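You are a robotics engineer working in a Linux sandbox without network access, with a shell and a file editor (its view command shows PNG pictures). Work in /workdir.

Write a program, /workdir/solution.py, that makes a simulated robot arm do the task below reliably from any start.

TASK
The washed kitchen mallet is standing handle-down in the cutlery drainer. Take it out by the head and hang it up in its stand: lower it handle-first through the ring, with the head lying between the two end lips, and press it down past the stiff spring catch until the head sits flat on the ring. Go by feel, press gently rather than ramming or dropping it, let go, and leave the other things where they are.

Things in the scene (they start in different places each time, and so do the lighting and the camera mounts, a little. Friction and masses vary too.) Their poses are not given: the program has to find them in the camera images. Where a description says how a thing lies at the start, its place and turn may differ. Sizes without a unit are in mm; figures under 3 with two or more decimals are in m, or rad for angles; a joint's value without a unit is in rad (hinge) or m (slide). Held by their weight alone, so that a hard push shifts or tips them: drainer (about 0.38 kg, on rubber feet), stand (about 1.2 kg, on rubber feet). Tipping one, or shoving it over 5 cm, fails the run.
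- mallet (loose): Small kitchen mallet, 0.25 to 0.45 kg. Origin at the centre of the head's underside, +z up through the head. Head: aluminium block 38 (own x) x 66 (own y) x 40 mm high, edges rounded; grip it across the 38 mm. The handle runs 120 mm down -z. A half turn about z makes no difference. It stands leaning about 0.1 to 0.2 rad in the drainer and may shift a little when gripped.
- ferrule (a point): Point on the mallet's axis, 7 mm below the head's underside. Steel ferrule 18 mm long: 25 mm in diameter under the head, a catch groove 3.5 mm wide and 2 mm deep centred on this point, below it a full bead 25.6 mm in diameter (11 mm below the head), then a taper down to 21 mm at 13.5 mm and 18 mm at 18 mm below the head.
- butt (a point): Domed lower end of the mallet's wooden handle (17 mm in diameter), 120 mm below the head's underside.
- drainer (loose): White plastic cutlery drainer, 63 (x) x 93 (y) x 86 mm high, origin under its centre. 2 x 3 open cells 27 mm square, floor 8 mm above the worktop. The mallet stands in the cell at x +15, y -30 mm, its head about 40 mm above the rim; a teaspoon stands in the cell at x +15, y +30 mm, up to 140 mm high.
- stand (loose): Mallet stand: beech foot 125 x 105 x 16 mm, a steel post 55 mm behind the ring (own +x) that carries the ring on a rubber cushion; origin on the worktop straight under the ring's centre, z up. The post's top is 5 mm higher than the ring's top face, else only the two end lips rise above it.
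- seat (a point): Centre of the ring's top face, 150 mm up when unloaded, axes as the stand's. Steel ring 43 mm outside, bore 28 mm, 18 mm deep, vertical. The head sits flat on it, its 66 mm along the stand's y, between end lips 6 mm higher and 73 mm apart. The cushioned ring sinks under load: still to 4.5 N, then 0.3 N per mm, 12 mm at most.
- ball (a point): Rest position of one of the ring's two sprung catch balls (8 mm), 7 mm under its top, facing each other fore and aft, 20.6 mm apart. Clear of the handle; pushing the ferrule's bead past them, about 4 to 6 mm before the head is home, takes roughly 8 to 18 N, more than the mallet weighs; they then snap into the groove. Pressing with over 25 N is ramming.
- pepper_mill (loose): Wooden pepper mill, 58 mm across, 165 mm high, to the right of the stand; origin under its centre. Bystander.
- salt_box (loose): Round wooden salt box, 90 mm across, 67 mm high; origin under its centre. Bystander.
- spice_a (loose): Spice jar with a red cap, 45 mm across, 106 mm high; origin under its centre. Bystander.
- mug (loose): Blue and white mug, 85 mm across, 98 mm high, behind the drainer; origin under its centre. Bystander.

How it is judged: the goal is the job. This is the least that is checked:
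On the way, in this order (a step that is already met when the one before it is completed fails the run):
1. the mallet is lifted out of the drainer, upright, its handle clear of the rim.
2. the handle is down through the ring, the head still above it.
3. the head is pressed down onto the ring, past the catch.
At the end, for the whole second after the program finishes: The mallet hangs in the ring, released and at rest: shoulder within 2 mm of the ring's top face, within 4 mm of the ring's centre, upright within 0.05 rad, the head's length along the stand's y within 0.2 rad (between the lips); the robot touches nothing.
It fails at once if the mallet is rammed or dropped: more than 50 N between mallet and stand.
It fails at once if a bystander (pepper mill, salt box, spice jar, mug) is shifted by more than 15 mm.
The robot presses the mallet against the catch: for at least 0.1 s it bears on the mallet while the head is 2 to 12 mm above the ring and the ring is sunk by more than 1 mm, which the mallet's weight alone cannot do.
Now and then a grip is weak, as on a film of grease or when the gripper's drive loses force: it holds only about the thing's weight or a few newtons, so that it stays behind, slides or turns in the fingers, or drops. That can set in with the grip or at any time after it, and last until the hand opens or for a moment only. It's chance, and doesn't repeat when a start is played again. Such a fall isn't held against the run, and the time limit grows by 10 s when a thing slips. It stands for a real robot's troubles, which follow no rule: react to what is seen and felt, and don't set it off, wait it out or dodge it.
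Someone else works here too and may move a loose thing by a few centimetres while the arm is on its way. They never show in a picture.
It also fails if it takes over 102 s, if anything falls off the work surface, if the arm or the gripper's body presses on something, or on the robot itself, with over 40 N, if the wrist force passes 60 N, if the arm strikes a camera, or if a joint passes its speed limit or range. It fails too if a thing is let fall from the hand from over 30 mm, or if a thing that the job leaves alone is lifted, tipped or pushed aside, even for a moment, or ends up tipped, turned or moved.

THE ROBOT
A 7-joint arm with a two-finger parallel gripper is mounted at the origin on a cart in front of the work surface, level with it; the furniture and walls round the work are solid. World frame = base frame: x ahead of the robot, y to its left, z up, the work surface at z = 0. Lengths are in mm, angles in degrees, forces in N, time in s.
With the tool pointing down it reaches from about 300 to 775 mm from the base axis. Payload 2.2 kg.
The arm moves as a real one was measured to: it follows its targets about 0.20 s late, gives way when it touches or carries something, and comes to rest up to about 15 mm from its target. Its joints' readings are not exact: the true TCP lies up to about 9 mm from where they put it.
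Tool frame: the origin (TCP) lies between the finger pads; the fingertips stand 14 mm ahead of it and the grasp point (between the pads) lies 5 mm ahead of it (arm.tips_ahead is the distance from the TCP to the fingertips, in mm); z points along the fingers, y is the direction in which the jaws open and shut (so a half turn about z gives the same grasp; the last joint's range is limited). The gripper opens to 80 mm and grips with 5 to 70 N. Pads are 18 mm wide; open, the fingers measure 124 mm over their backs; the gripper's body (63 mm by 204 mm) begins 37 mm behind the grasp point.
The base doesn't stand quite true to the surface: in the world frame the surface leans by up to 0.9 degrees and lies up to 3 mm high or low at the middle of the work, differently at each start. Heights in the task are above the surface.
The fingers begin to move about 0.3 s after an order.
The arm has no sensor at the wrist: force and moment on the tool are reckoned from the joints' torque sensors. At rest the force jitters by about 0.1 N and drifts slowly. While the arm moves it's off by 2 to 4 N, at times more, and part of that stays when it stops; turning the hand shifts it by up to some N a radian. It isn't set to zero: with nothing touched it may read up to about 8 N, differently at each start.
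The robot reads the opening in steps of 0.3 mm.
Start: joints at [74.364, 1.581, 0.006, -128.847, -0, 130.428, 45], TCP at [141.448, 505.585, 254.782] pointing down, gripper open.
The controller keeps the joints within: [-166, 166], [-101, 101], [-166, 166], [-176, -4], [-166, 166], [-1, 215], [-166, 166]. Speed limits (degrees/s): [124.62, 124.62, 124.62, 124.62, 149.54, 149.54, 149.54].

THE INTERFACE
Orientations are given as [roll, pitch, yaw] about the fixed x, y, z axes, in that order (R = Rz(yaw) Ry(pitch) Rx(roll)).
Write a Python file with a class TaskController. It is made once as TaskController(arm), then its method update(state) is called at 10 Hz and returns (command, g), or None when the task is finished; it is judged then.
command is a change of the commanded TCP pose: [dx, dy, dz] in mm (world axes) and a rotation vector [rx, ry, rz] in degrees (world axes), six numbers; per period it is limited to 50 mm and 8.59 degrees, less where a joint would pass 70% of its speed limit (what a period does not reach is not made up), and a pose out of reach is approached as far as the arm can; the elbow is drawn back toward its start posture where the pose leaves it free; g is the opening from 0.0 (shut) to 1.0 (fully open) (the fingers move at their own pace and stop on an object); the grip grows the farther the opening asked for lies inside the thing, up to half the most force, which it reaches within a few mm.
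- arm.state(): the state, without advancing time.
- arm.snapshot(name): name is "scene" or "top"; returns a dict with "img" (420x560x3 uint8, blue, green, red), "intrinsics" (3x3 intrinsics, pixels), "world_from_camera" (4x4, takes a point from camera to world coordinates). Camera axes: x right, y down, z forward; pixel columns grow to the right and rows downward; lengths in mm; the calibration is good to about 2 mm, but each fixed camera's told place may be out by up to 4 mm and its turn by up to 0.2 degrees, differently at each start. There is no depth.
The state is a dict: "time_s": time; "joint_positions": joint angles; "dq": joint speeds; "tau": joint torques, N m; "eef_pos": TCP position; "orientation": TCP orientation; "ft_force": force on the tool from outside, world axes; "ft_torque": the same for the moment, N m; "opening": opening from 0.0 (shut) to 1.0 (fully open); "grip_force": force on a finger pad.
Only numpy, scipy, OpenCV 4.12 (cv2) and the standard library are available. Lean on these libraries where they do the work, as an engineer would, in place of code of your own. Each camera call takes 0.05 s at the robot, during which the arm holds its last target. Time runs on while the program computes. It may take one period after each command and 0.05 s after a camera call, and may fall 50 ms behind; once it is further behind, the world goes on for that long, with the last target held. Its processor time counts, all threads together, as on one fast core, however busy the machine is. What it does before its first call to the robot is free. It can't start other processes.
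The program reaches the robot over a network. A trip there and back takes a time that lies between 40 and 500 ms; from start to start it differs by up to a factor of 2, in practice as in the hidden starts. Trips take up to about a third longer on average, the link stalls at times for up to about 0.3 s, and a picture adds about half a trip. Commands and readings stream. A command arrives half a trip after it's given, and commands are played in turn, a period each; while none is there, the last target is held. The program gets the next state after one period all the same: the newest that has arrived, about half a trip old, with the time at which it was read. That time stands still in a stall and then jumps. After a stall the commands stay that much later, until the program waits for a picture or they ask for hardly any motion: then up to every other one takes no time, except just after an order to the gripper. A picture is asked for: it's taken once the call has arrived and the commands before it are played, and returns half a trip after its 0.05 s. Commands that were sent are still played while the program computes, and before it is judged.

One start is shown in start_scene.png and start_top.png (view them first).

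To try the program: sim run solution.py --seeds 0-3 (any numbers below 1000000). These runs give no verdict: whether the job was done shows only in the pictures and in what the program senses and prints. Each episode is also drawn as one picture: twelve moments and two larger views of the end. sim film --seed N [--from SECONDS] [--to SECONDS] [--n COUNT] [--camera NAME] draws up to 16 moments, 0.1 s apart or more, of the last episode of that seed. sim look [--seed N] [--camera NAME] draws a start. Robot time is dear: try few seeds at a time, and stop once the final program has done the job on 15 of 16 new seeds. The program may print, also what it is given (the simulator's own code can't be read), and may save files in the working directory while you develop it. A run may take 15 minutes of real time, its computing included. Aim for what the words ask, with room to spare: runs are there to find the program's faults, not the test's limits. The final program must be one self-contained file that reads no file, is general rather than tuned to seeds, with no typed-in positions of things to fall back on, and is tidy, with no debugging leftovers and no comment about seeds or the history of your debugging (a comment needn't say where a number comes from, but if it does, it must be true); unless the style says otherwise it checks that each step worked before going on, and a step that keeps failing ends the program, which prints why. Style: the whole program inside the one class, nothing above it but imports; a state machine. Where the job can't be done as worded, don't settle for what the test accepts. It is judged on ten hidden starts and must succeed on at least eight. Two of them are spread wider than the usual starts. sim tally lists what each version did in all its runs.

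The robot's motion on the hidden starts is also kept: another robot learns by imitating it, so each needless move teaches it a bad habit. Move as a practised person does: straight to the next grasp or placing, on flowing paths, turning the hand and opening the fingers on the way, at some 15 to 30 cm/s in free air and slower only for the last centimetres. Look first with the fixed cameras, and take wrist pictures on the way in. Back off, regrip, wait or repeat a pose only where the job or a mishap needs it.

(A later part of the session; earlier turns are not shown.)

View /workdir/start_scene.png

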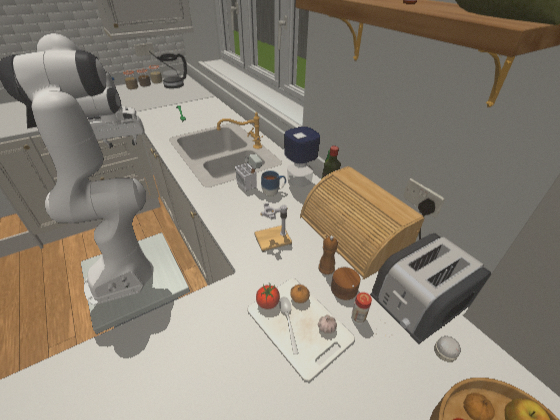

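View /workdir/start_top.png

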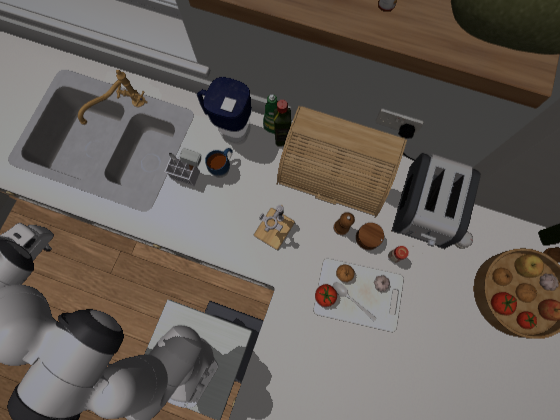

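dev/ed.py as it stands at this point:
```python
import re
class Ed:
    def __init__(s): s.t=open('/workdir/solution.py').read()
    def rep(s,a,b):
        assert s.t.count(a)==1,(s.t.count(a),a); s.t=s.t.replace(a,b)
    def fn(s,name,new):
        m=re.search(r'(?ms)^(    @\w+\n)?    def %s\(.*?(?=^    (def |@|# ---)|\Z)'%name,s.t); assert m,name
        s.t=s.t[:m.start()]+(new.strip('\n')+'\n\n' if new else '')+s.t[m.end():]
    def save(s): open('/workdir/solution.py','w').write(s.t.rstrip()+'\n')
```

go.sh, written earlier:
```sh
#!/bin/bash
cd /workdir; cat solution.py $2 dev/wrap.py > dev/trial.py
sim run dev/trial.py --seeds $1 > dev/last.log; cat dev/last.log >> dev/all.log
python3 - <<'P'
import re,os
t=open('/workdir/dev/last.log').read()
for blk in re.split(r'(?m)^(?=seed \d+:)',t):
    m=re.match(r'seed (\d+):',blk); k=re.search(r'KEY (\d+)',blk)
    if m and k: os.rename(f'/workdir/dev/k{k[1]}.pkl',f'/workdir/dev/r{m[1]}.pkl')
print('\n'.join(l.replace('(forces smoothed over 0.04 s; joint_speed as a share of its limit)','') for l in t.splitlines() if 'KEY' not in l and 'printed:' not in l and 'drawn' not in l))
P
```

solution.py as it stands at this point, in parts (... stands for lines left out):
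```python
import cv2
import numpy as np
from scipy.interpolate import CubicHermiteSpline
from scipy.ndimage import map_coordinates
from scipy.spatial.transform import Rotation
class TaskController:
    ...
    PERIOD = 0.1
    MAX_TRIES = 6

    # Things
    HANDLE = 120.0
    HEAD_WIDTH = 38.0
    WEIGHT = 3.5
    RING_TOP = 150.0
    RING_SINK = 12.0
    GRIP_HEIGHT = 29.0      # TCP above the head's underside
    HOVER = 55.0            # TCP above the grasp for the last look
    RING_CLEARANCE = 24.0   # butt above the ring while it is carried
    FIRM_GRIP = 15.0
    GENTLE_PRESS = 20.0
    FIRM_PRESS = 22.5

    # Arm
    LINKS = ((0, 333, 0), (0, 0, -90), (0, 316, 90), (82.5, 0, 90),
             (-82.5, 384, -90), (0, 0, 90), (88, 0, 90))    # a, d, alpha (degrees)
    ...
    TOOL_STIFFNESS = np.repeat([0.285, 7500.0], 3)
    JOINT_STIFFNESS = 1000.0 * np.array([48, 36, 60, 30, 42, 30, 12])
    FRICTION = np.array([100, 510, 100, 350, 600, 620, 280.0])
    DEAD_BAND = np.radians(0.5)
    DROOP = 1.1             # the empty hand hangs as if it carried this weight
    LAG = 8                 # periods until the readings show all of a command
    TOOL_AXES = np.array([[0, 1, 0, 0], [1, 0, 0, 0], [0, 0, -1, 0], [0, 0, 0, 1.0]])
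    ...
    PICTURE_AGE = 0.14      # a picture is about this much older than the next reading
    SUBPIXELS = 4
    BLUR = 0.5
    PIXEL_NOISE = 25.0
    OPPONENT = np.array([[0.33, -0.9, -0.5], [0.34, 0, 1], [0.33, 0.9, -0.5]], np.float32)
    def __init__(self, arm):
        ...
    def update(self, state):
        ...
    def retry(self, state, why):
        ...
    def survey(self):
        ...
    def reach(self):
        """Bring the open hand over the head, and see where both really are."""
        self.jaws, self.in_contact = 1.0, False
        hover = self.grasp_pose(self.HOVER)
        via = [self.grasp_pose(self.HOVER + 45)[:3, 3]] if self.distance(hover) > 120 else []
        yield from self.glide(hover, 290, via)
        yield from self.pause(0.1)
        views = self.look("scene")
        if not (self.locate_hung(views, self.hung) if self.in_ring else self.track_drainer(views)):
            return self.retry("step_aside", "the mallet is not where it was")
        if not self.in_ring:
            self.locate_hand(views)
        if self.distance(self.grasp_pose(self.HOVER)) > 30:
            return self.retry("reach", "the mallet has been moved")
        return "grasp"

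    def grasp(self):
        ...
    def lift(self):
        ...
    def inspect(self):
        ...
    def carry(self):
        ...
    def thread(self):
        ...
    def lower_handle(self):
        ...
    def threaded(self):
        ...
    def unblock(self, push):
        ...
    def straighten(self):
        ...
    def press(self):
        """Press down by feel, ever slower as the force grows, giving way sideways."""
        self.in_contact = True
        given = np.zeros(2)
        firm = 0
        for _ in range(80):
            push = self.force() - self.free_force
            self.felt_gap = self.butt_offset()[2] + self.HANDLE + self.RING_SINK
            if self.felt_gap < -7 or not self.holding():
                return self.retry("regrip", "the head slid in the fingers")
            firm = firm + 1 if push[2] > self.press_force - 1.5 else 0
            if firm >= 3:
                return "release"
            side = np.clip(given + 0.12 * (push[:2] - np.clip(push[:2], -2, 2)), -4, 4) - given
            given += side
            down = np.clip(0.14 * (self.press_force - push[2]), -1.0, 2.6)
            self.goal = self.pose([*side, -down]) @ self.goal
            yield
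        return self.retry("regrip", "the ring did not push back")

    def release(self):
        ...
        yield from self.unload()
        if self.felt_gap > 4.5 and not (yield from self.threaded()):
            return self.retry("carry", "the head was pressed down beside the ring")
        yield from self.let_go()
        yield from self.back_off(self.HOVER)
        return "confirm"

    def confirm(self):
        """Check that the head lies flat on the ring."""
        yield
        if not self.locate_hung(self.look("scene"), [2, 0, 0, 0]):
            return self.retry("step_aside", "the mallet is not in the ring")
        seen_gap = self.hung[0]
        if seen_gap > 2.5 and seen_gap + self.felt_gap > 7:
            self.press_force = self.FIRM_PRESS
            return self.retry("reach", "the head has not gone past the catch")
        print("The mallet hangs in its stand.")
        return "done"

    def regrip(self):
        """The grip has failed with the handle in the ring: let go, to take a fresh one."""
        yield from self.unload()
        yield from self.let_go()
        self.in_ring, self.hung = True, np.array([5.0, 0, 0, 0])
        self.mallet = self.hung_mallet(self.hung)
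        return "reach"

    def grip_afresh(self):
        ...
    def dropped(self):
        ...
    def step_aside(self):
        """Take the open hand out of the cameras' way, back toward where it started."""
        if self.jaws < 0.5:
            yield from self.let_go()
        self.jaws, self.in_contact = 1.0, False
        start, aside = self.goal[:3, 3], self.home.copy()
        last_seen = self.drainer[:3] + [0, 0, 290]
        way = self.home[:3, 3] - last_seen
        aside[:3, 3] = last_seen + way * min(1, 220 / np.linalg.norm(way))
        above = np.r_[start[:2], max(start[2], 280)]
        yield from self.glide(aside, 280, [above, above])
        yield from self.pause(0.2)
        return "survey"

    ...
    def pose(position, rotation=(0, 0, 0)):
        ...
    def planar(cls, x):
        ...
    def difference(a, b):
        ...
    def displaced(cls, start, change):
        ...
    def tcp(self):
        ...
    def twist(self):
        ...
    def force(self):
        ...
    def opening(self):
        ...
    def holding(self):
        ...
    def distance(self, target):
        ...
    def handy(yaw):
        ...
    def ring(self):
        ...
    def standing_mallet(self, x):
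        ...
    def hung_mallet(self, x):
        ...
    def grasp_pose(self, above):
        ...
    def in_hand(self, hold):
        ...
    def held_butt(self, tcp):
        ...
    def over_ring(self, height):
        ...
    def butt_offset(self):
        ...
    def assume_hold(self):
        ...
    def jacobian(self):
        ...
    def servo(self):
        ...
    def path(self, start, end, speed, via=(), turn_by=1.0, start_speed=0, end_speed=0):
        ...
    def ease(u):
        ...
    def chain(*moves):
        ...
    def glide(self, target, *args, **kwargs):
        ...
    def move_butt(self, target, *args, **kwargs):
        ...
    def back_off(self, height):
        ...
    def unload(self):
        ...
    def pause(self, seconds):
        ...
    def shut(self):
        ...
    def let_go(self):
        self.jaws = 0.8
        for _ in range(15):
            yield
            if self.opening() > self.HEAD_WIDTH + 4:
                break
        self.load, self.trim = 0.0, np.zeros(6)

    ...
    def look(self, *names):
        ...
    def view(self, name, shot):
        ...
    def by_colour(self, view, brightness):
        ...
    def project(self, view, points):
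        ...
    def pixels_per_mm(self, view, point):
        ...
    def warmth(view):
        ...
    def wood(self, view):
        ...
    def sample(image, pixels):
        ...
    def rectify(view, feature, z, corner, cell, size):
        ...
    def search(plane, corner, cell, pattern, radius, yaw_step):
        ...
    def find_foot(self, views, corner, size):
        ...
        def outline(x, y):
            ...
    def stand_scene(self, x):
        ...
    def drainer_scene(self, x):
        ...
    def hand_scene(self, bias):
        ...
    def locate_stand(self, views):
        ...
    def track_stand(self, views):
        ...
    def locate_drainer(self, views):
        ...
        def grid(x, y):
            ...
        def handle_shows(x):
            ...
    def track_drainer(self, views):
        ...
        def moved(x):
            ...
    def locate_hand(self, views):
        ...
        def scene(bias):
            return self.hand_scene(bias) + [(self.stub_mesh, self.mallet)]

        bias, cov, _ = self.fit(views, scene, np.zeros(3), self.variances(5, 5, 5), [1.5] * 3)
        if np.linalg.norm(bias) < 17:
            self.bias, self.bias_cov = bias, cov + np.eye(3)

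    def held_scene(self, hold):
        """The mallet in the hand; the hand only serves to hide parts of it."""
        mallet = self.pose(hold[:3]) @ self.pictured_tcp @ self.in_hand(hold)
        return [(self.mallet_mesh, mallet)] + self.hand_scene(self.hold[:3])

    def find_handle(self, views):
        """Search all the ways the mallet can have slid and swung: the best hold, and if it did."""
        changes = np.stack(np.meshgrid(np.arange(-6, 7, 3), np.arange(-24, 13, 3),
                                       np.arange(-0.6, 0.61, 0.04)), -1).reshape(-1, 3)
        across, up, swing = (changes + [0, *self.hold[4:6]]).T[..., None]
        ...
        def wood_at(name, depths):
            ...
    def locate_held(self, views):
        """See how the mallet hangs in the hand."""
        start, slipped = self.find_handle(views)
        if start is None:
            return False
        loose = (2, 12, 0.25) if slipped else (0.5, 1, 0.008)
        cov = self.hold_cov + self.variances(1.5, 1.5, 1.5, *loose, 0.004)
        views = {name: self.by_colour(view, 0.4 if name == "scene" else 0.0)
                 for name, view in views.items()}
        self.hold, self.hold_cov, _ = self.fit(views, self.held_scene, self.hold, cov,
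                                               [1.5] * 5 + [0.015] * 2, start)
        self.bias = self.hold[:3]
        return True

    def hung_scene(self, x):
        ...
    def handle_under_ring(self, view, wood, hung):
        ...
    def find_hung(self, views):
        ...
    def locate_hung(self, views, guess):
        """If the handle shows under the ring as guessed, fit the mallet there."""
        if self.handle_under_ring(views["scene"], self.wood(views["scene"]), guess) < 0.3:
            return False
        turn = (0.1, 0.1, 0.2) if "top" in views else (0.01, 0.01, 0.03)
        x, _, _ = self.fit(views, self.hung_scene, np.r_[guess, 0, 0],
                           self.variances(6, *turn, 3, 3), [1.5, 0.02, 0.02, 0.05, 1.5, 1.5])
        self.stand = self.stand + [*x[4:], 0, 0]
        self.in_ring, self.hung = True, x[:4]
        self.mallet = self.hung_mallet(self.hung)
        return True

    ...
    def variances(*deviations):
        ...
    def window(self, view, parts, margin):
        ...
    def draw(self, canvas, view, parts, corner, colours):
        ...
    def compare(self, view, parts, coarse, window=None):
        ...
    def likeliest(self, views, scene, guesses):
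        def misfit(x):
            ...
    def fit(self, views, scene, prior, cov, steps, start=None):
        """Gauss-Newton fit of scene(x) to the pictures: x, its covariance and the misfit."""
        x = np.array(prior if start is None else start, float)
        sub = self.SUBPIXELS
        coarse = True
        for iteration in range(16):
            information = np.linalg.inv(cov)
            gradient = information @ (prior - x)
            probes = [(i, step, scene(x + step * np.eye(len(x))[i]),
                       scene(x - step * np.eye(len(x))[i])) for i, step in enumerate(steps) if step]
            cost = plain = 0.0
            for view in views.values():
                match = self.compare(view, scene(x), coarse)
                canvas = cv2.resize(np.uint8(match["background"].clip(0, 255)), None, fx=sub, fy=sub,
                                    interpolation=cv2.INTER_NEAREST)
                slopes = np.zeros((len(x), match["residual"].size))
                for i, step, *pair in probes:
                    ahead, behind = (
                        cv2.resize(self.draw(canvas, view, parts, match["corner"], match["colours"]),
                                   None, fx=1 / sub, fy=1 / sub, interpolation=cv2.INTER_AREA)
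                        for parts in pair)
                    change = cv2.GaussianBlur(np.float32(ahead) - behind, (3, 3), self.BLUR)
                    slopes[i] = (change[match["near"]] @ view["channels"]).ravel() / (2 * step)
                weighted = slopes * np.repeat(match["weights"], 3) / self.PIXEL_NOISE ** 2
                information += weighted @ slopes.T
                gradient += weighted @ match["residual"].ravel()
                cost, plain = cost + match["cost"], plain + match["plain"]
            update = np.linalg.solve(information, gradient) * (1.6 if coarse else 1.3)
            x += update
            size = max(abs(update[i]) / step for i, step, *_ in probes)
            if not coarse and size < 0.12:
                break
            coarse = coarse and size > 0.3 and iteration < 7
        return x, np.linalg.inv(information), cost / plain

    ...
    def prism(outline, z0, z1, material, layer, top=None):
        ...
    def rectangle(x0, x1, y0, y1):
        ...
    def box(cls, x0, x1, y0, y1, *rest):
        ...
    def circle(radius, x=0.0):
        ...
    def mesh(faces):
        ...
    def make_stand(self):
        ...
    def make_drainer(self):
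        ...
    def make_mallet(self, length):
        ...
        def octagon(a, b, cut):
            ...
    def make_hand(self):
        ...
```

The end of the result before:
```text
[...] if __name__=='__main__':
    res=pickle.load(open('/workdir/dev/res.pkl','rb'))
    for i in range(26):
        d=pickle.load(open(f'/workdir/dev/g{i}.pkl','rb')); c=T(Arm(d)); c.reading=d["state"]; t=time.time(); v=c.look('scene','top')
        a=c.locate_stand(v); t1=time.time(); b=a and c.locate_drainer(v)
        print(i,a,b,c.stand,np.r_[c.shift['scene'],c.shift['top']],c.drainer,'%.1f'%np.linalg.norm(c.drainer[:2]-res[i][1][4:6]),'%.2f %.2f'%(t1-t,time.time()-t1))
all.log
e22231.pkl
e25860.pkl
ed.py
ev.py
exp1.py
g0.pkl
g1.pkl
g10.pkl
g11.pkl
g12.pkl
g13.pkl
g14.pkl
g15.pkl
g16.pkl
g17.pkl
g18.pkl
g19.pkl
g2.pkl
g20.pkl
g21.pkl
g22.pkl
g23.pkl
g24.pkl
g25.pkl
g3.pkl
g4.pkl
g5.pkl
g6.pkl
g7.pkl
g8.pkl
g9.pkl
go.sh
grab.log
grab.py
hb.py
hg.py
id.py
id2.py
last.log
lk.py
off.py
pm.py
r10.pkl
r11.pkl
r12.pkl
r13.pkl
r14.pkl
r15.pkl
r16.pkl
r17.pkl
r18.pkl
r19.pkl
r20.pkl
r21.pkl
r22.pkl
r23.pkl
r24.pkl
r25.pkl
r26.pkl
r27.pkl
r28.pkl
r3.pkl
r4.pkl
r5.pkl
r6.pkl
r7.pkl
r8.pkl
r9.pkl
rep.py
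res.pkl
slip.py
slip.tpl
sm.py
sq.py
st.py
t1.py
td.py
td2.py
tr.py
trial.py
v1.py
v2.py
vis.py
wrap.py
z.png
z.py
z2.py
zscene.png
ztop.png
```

```bash
cd /workdir/dev && cp ../solution.py sol_before.py && export OMP_NUM_THREADS=1 && python3 - <<'P'
from ed import Ed
e=Ed()
e.fn('held_scene','''
    def held_scene(self, hold):
        mallet = self.pose(hold[:3]) @ self.pictured_tcp @ self.in_hand(hold)
        return [(self.mallet_mesh, mallet)] + self.hand_scene(hold[:3])
''')
e.rep('0.4 if name == "scene" else 0.0','0.6 if name == "scene" else 0.0')
e.fn('confirm','''
    def confirm(self):
        """Check that the head lies flat on the ring; press again if both feel and sight doubt it."""
        yield
        if not self.locate_hung(self.look("scene"), [2, 0, 0, 0]):
            return self.retry("step_aside", "the mallet is not in the ring")
        if -2.5 < self.felt_gap < 4 or self.hung[0] < 2.5:
            print("The mallet hangs in its stand.")
            return "done"
        if self.press_force == self.FIRM_PRESS:
            print("Stopping: the head may not be past the catch, and more force would be ramming.")
            return "done"
        self.press_force = self.FIRM_PRESS
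        return self.retry("reach", "the head has not gone past the catch")
''')
e.rep('self.felt_gap < -7 or','self.felt_gap < -4.5 or')
e.rep('GRIP_HEIGHT = 29.0 ','GRIP_HEIGHT = 31.0 ')
e.rep('FIRM_GRIP = 15.0','FIRM_GRIP = 26.0')
e.rep('''        self.jaws, self.in_contact = 1.0, False
        hover =''','''        self.jaws = self.AJAR if self.in_ring else 1.0
        self.in_contact = False
        hover =''')
e.rep('''        self.jaws = 0.8
''','''        self.jaws = self.AJAR
''')
e.rep('''    FIRM_GRIP =''','''    AJAR = 0.75             # an opening at which the fingers clear the stand's post
    FIRM_GRIP =''')
e.rep('''        self.in_ring, self.hung = True, x[:4]
''','''        highest = 6 + 40 * np.hypot(x[1], x[2]) + (6 if abs(x[3]) > 0.15 else 0)
        self.in_ring, self.hung = True, np.r_[np.clip(x[0], 0, highest), x[1:4]]
''')
e.rep('''        """If the handle shows under the ring as guessed, fit the mallet there."""''','''        """If the handle shows under the ring as guessed, fit the mallet there.

        The head cannot rest higher than the catch, its lean or the lips hold it.
        """''')
e.save()
P
python3 off.py; grep -n dbg ../solution.py; awk 'length>100{print FILENAME": "FNR}' ../solution.py
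```

```text
0 True True [ 512.49 -147.6     0.31   -0.49] [-0.51 -0.15  0.42 -0.22] [548.37 307.74   1.5    0.23   0.05  -0.35   0.15  -0.13  -0.09] 2.5 0.18 0.52
1 True True [440.07 -43.47  -0.28   0.26] [ 0.81  0.08 -0.55  0.47] [421.35 283.95   1.21   0.01   0.05   0.44   0.15  -0.12   0.13] 1.1 0.15 0.40
2 True True [ 511.03 -138.37   -0.02   -0.42] [-0.89  0.24  0.53 -0.65] [458.87 290.25   3.76  -0.21   0.81  -0.25   0.13  -0.15  -0.1 ] 0.6 0.14 0.54
3 True True [ 437.57 -116.07   -0.5    -0.03] [-0.12  0.49 -0.11 -0.31] [451.13  65.65   0.15  -0.15   1.1   -0.27   0.11  -0.12   0.07] 6.2 0.25 0.77
4 True True [ 542.08 -175.39    0.23   -0.44] [-0.   -0.22  0.09  0.11] [466.72 220.4   -0.21  -0.15   0.01  -0.88   0.15  -0.12   0.11] 1.5 0.19 0.76
5 True True [440.33 -96.32  -0.08  -0.28] [ 0.18  0.03 -0.13  0.1 ] [569.14  47.19   1.37  -0.23  -0.3   -0.01   0.12  -0.16  -0.03] 4.3 0.21 0.62
6 True True [474.03 -76.68   0.66  -0.16] [-0.19 -0.62  0.34  0.23] [446.11 100.94   1.98   0.36  -0.75  -0.     0.17  -0.14  -0.02] 2.3 0.22 0.67
7 True True [473.72  -7.14  -0.12  -0.32] [-0.31  0.2   0.12 -0.28] [532.2  265.1    4.76   0.32   0.99   0.53   0.1   -0.16   0.  ] 2.3 0.13 0.54
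8 True True [ 468.87 -220.3     0.22    0.12] [ 0.52 -0.33 -0.22  0.52] [548.81  43.49  -0.72  -0.12  -0.03  -0.75   0.12  -0.14   0.04] 1.5 0.14 0.48
9 True True [565.19 -89.61   0.09   0.12] [-0.9   0.15  0.63 -0.55] [444.31 183.64   2.     0.36  -0.19  -0.25   0.14  -0.13  -0.15] 2.5 0.17 0.49
10 True True [ 517.68 -199.42    0.67   -0.38] [ 0.08 -0.63  0.22  0.36] [466.91  61.39   3.82   0.34   0.41  -0.13   0.12  -0.16   0.01] 3.6 0.15 0.43
11 True True [ 398.41 -176.34   -0.63   -0.4 ] [ 0.17  0.53 -0.34 -0.17] [531.6  106.04  -1.47   0.38  -0.5   -0.01   0.14  -0.13  -0.09] 2.2 0.21 0.71
12 True True [ 552.85 -167.57   -0.5    -0.35] [ 0.23  0.43 -0.34 -0.09] [433.1  190.89  -4.84  -0.18   0.82  -0.08   0.12  -0.13   0.14] 4.2 0.15 0.47
13 True True [580.69 -35.15  -0.09  -0.3 ] [-0.45  0.2   0.26 -0.32] [596.12 123.4    2.05  -0.26   0.18   0.27   0.14  -0.12   0.28] 0.7 0.15 0.56
14 True True [523.72 -87.08  -0.12   0.19] [ 0.3   0.04 -0.22  0.16] [416.39 285.55   0.06   0.26   0.32   0.34   0.13  -0.15  -0.11] 3.8 0.16 0.51
15 True True [ 514.49 -173.63   -0.74   -0.47] [ 0.58  0.55 -0.63  0.04] [465.3  213.53   6.32  -0.01   0.08  -0.41   0.12  -0.13   0.28] 4.2 0.16 0.42
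16 True True [ 520.08 -111.88    0.84   -0.22] [ 0.13 -0.87  0.22  0.49] [522.5   89.32   0.13  -0.13   0.57   0.05   0.13  -0.13   0.13] 2.6 0.15 0.43
17 True True [501.97 -57.36   0.29  -0.1 ] [ 0.23 -0.35 -0.04  0.29] [425.82 118.58   1.42  -0.09   0.47  -0.19   0.13  -0.13   0.14] 2.2 0.13 0.43
18 True True [496.52 -15.36  -0.62  -0.42] [ 0.68  0.47 -0.61  0.16] [575.85 154.83   3.06   0.14   0.14  -0.46   0.12  -0.1    0.19] 2.8 0.16 0.41
19 True True [ 426.55 -157.06   -1.29   -0.45] [-0.35  1.27 -0.28 -0.86] [469.12 231.45   4.23   0.11   0.42   0.05   0.11  -0.15   0.11] 6.8 0.14 0.54
20 True True [ 490.66 -179.89    0.07    0.27] [ 0.22 -0.12 -0.11  0.2 ] [527.41 172.55   1.12   0.01   0.    -0.14   0.15  -0.05   0.26] 3.4 0.23 0.57
21 True True [488.15 -61.15   0.49  -0.43] [-0.27 -0.45  0.35  0.06] [519.29 152.26   0.62  -0.19   0.59  -0.13   0.16  -0.12   0.18] 1.7 0.14 0.57
22 True True [ 486.33 -178.72   -0.33    0.26] [-0.39  0.39  0.15 -0.43] [468.08 135.32  -1.12   0.08   0.67  -0.02   0.12  -0.14   0.  ] 2.4 0.17 0.42
23 True True [ 486.02 -198.09    0.77   -0.41] [-0.51 -0.58  0.62 -0.05] [599.63 291.82  -3.04  -0.12   0.2   -0.13   0.15  -0.13   0.05] 3.3 0.22 0.57
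24 True True [ 519.42 -137.56   -1.17    0.22] [ 0.58  0.94 -0.74 -0.19] [572.59 217.75   0.33  -0.19  -0.32  -0.15   0.16  -0.14   0.1 ] 7.9 0.18 0.50
25 True True [497.47 -97.51  -0.72  -0.18] [ 0.3   0.61 -0.43 -0.1 ] [581.54  92.4    1.15   0.26  -1.    -0.43   0.18  -0.1    0.12] 1.3 0.15 0.65
../solution.py: 301
../solution.py: 964
../solution.py: 969
```

```bash
cd /workdir/dev && export OMP_NUM_THREADS=1 && python3 - <<'P'
from ed import Ed
e=Ed()
e.rep('Check that the head lies flat on the ring; press again if both feel and sight doubt it.','Check that the head lies flat on the ring; press again if feel and sight doubt it.')
e.rep('''                canvas = cv2.resize(np.uint8(match["background"].clip(0, 255)), None, fx=sub, fy=sub,
                                    interpolation=cv2.INTER_NEAREST)
''','''                corner, colours = match["corner"], match["colours"]
                canvas = cv2.resize(np.uint8(match["background"].clip(0, 255)), None,
                                    fx=sub, fy=sub, interpolation=cv2.INTER_NEAREST)
''')
e.rep('parts, match["corner"], match["colours"]),','parts, corner, colours),')
e.save()
P
awk 'length>100{print FILENAME": "FNR}' ../solution.py; sed "s/MODE/B/" slip.tpl > slip.py; ./go.sh 29-29 dev/slip.py;  sed "s/MODE/C/" slip.tpl > slip.py; ./go.sh 30-30 dev/slip.py; ./go.sh 31-33
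```

```text
seed 29: ran (49.38 s, 1.41 s of it while the program computed)
  peaks : {'wrist_N': 21.5, 'joint_speed': 0.43}
    reach@0.8 grasp@4.0 lift@6.5 Trying again: the mallet slipped from the hand.
    step_aside@7.4 reach@11.2 grasp@13.6 lift@16.0 carry@18.1 thread@20.8 press@24.7 Trying again: the head slid in the fingers.
    regrip@27.7 reach@29.3 grasp@30.6 press@32.9 release@35.5 confirm@37.9 Trying again: the head has not gone past the catch.
    reach@38.6 grasp@39.6 press@42.0 release@44.5 confirm@47.3 The mallet hangs in its stand.
    done@47.9 | seen [ 2.41 -0.01 -0.   -0.06] felt 5.2 
1 run
seed 30: ran (32.07 s, 1.65 s of it while the program computed)
  peaks : {'wrist_N': 16.64, 'joint_speed': 0.34}
    reach@0.6 grasp@4.0 lift@6.4 carry@8.5 thread@10.9 Trying again: the handle did not enter the ring.
    carry@14.5 Trying again: the mallet slipped from the hand.
    step_aside@14.6 reach@19.1 grasp@22.7 press@25.0 release@27.6 confirm@30.0 The mallet hangs in its stand.
    done@30.5 | seen [ 0.    0.    0.   -0.02] felt 1.6 
1 run
seed 31: ran (21.7 s, 0.82 s of it while the program computed)
  peaks : {'wrist_N': 18.85, 'joint_speed': 0.44}
    reach@0.5 grasp@3.6 lift@6.0 carry@8.4 thread@10.9 press@14.4 release@17.4 confirm@19.8 The mallet hangs in its stand.
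    done@20.3 | seen [ 0.7  -0.01 -0.   -0.04] felt 1.6 
seed 32: ran (20.86 s, 0.72 s of it while the program computed)
  peaks : {'wrist_N': 17.98, 'joint_speed': 0.47}
    reach@0.5 grasp@3.6 lift@5.9 carry@8.2 thread@10.1 press@13.4 release@16.7 confirm@19.0 The mallet hangs in its stand.
    done@19.4 | seen [ 0.   -0.    0.   -0.03] felt 0.5 
seed 33: ran (23.15 s, 0.88 s of it while the program computed)
  peaks : {'wrist_N': 18.17, 'joint_speed': 0.5}
    reach@0.5 grasp@3.4 lift@5.7 carry@8.7 thread@11.4 press@15.2 release@19.0 confirm@21.3 The mallet hangs in its stand.
    done@21.8 | seen [ 0.74  0.    0.01 -0.01] felt -1.2 
3 run
```

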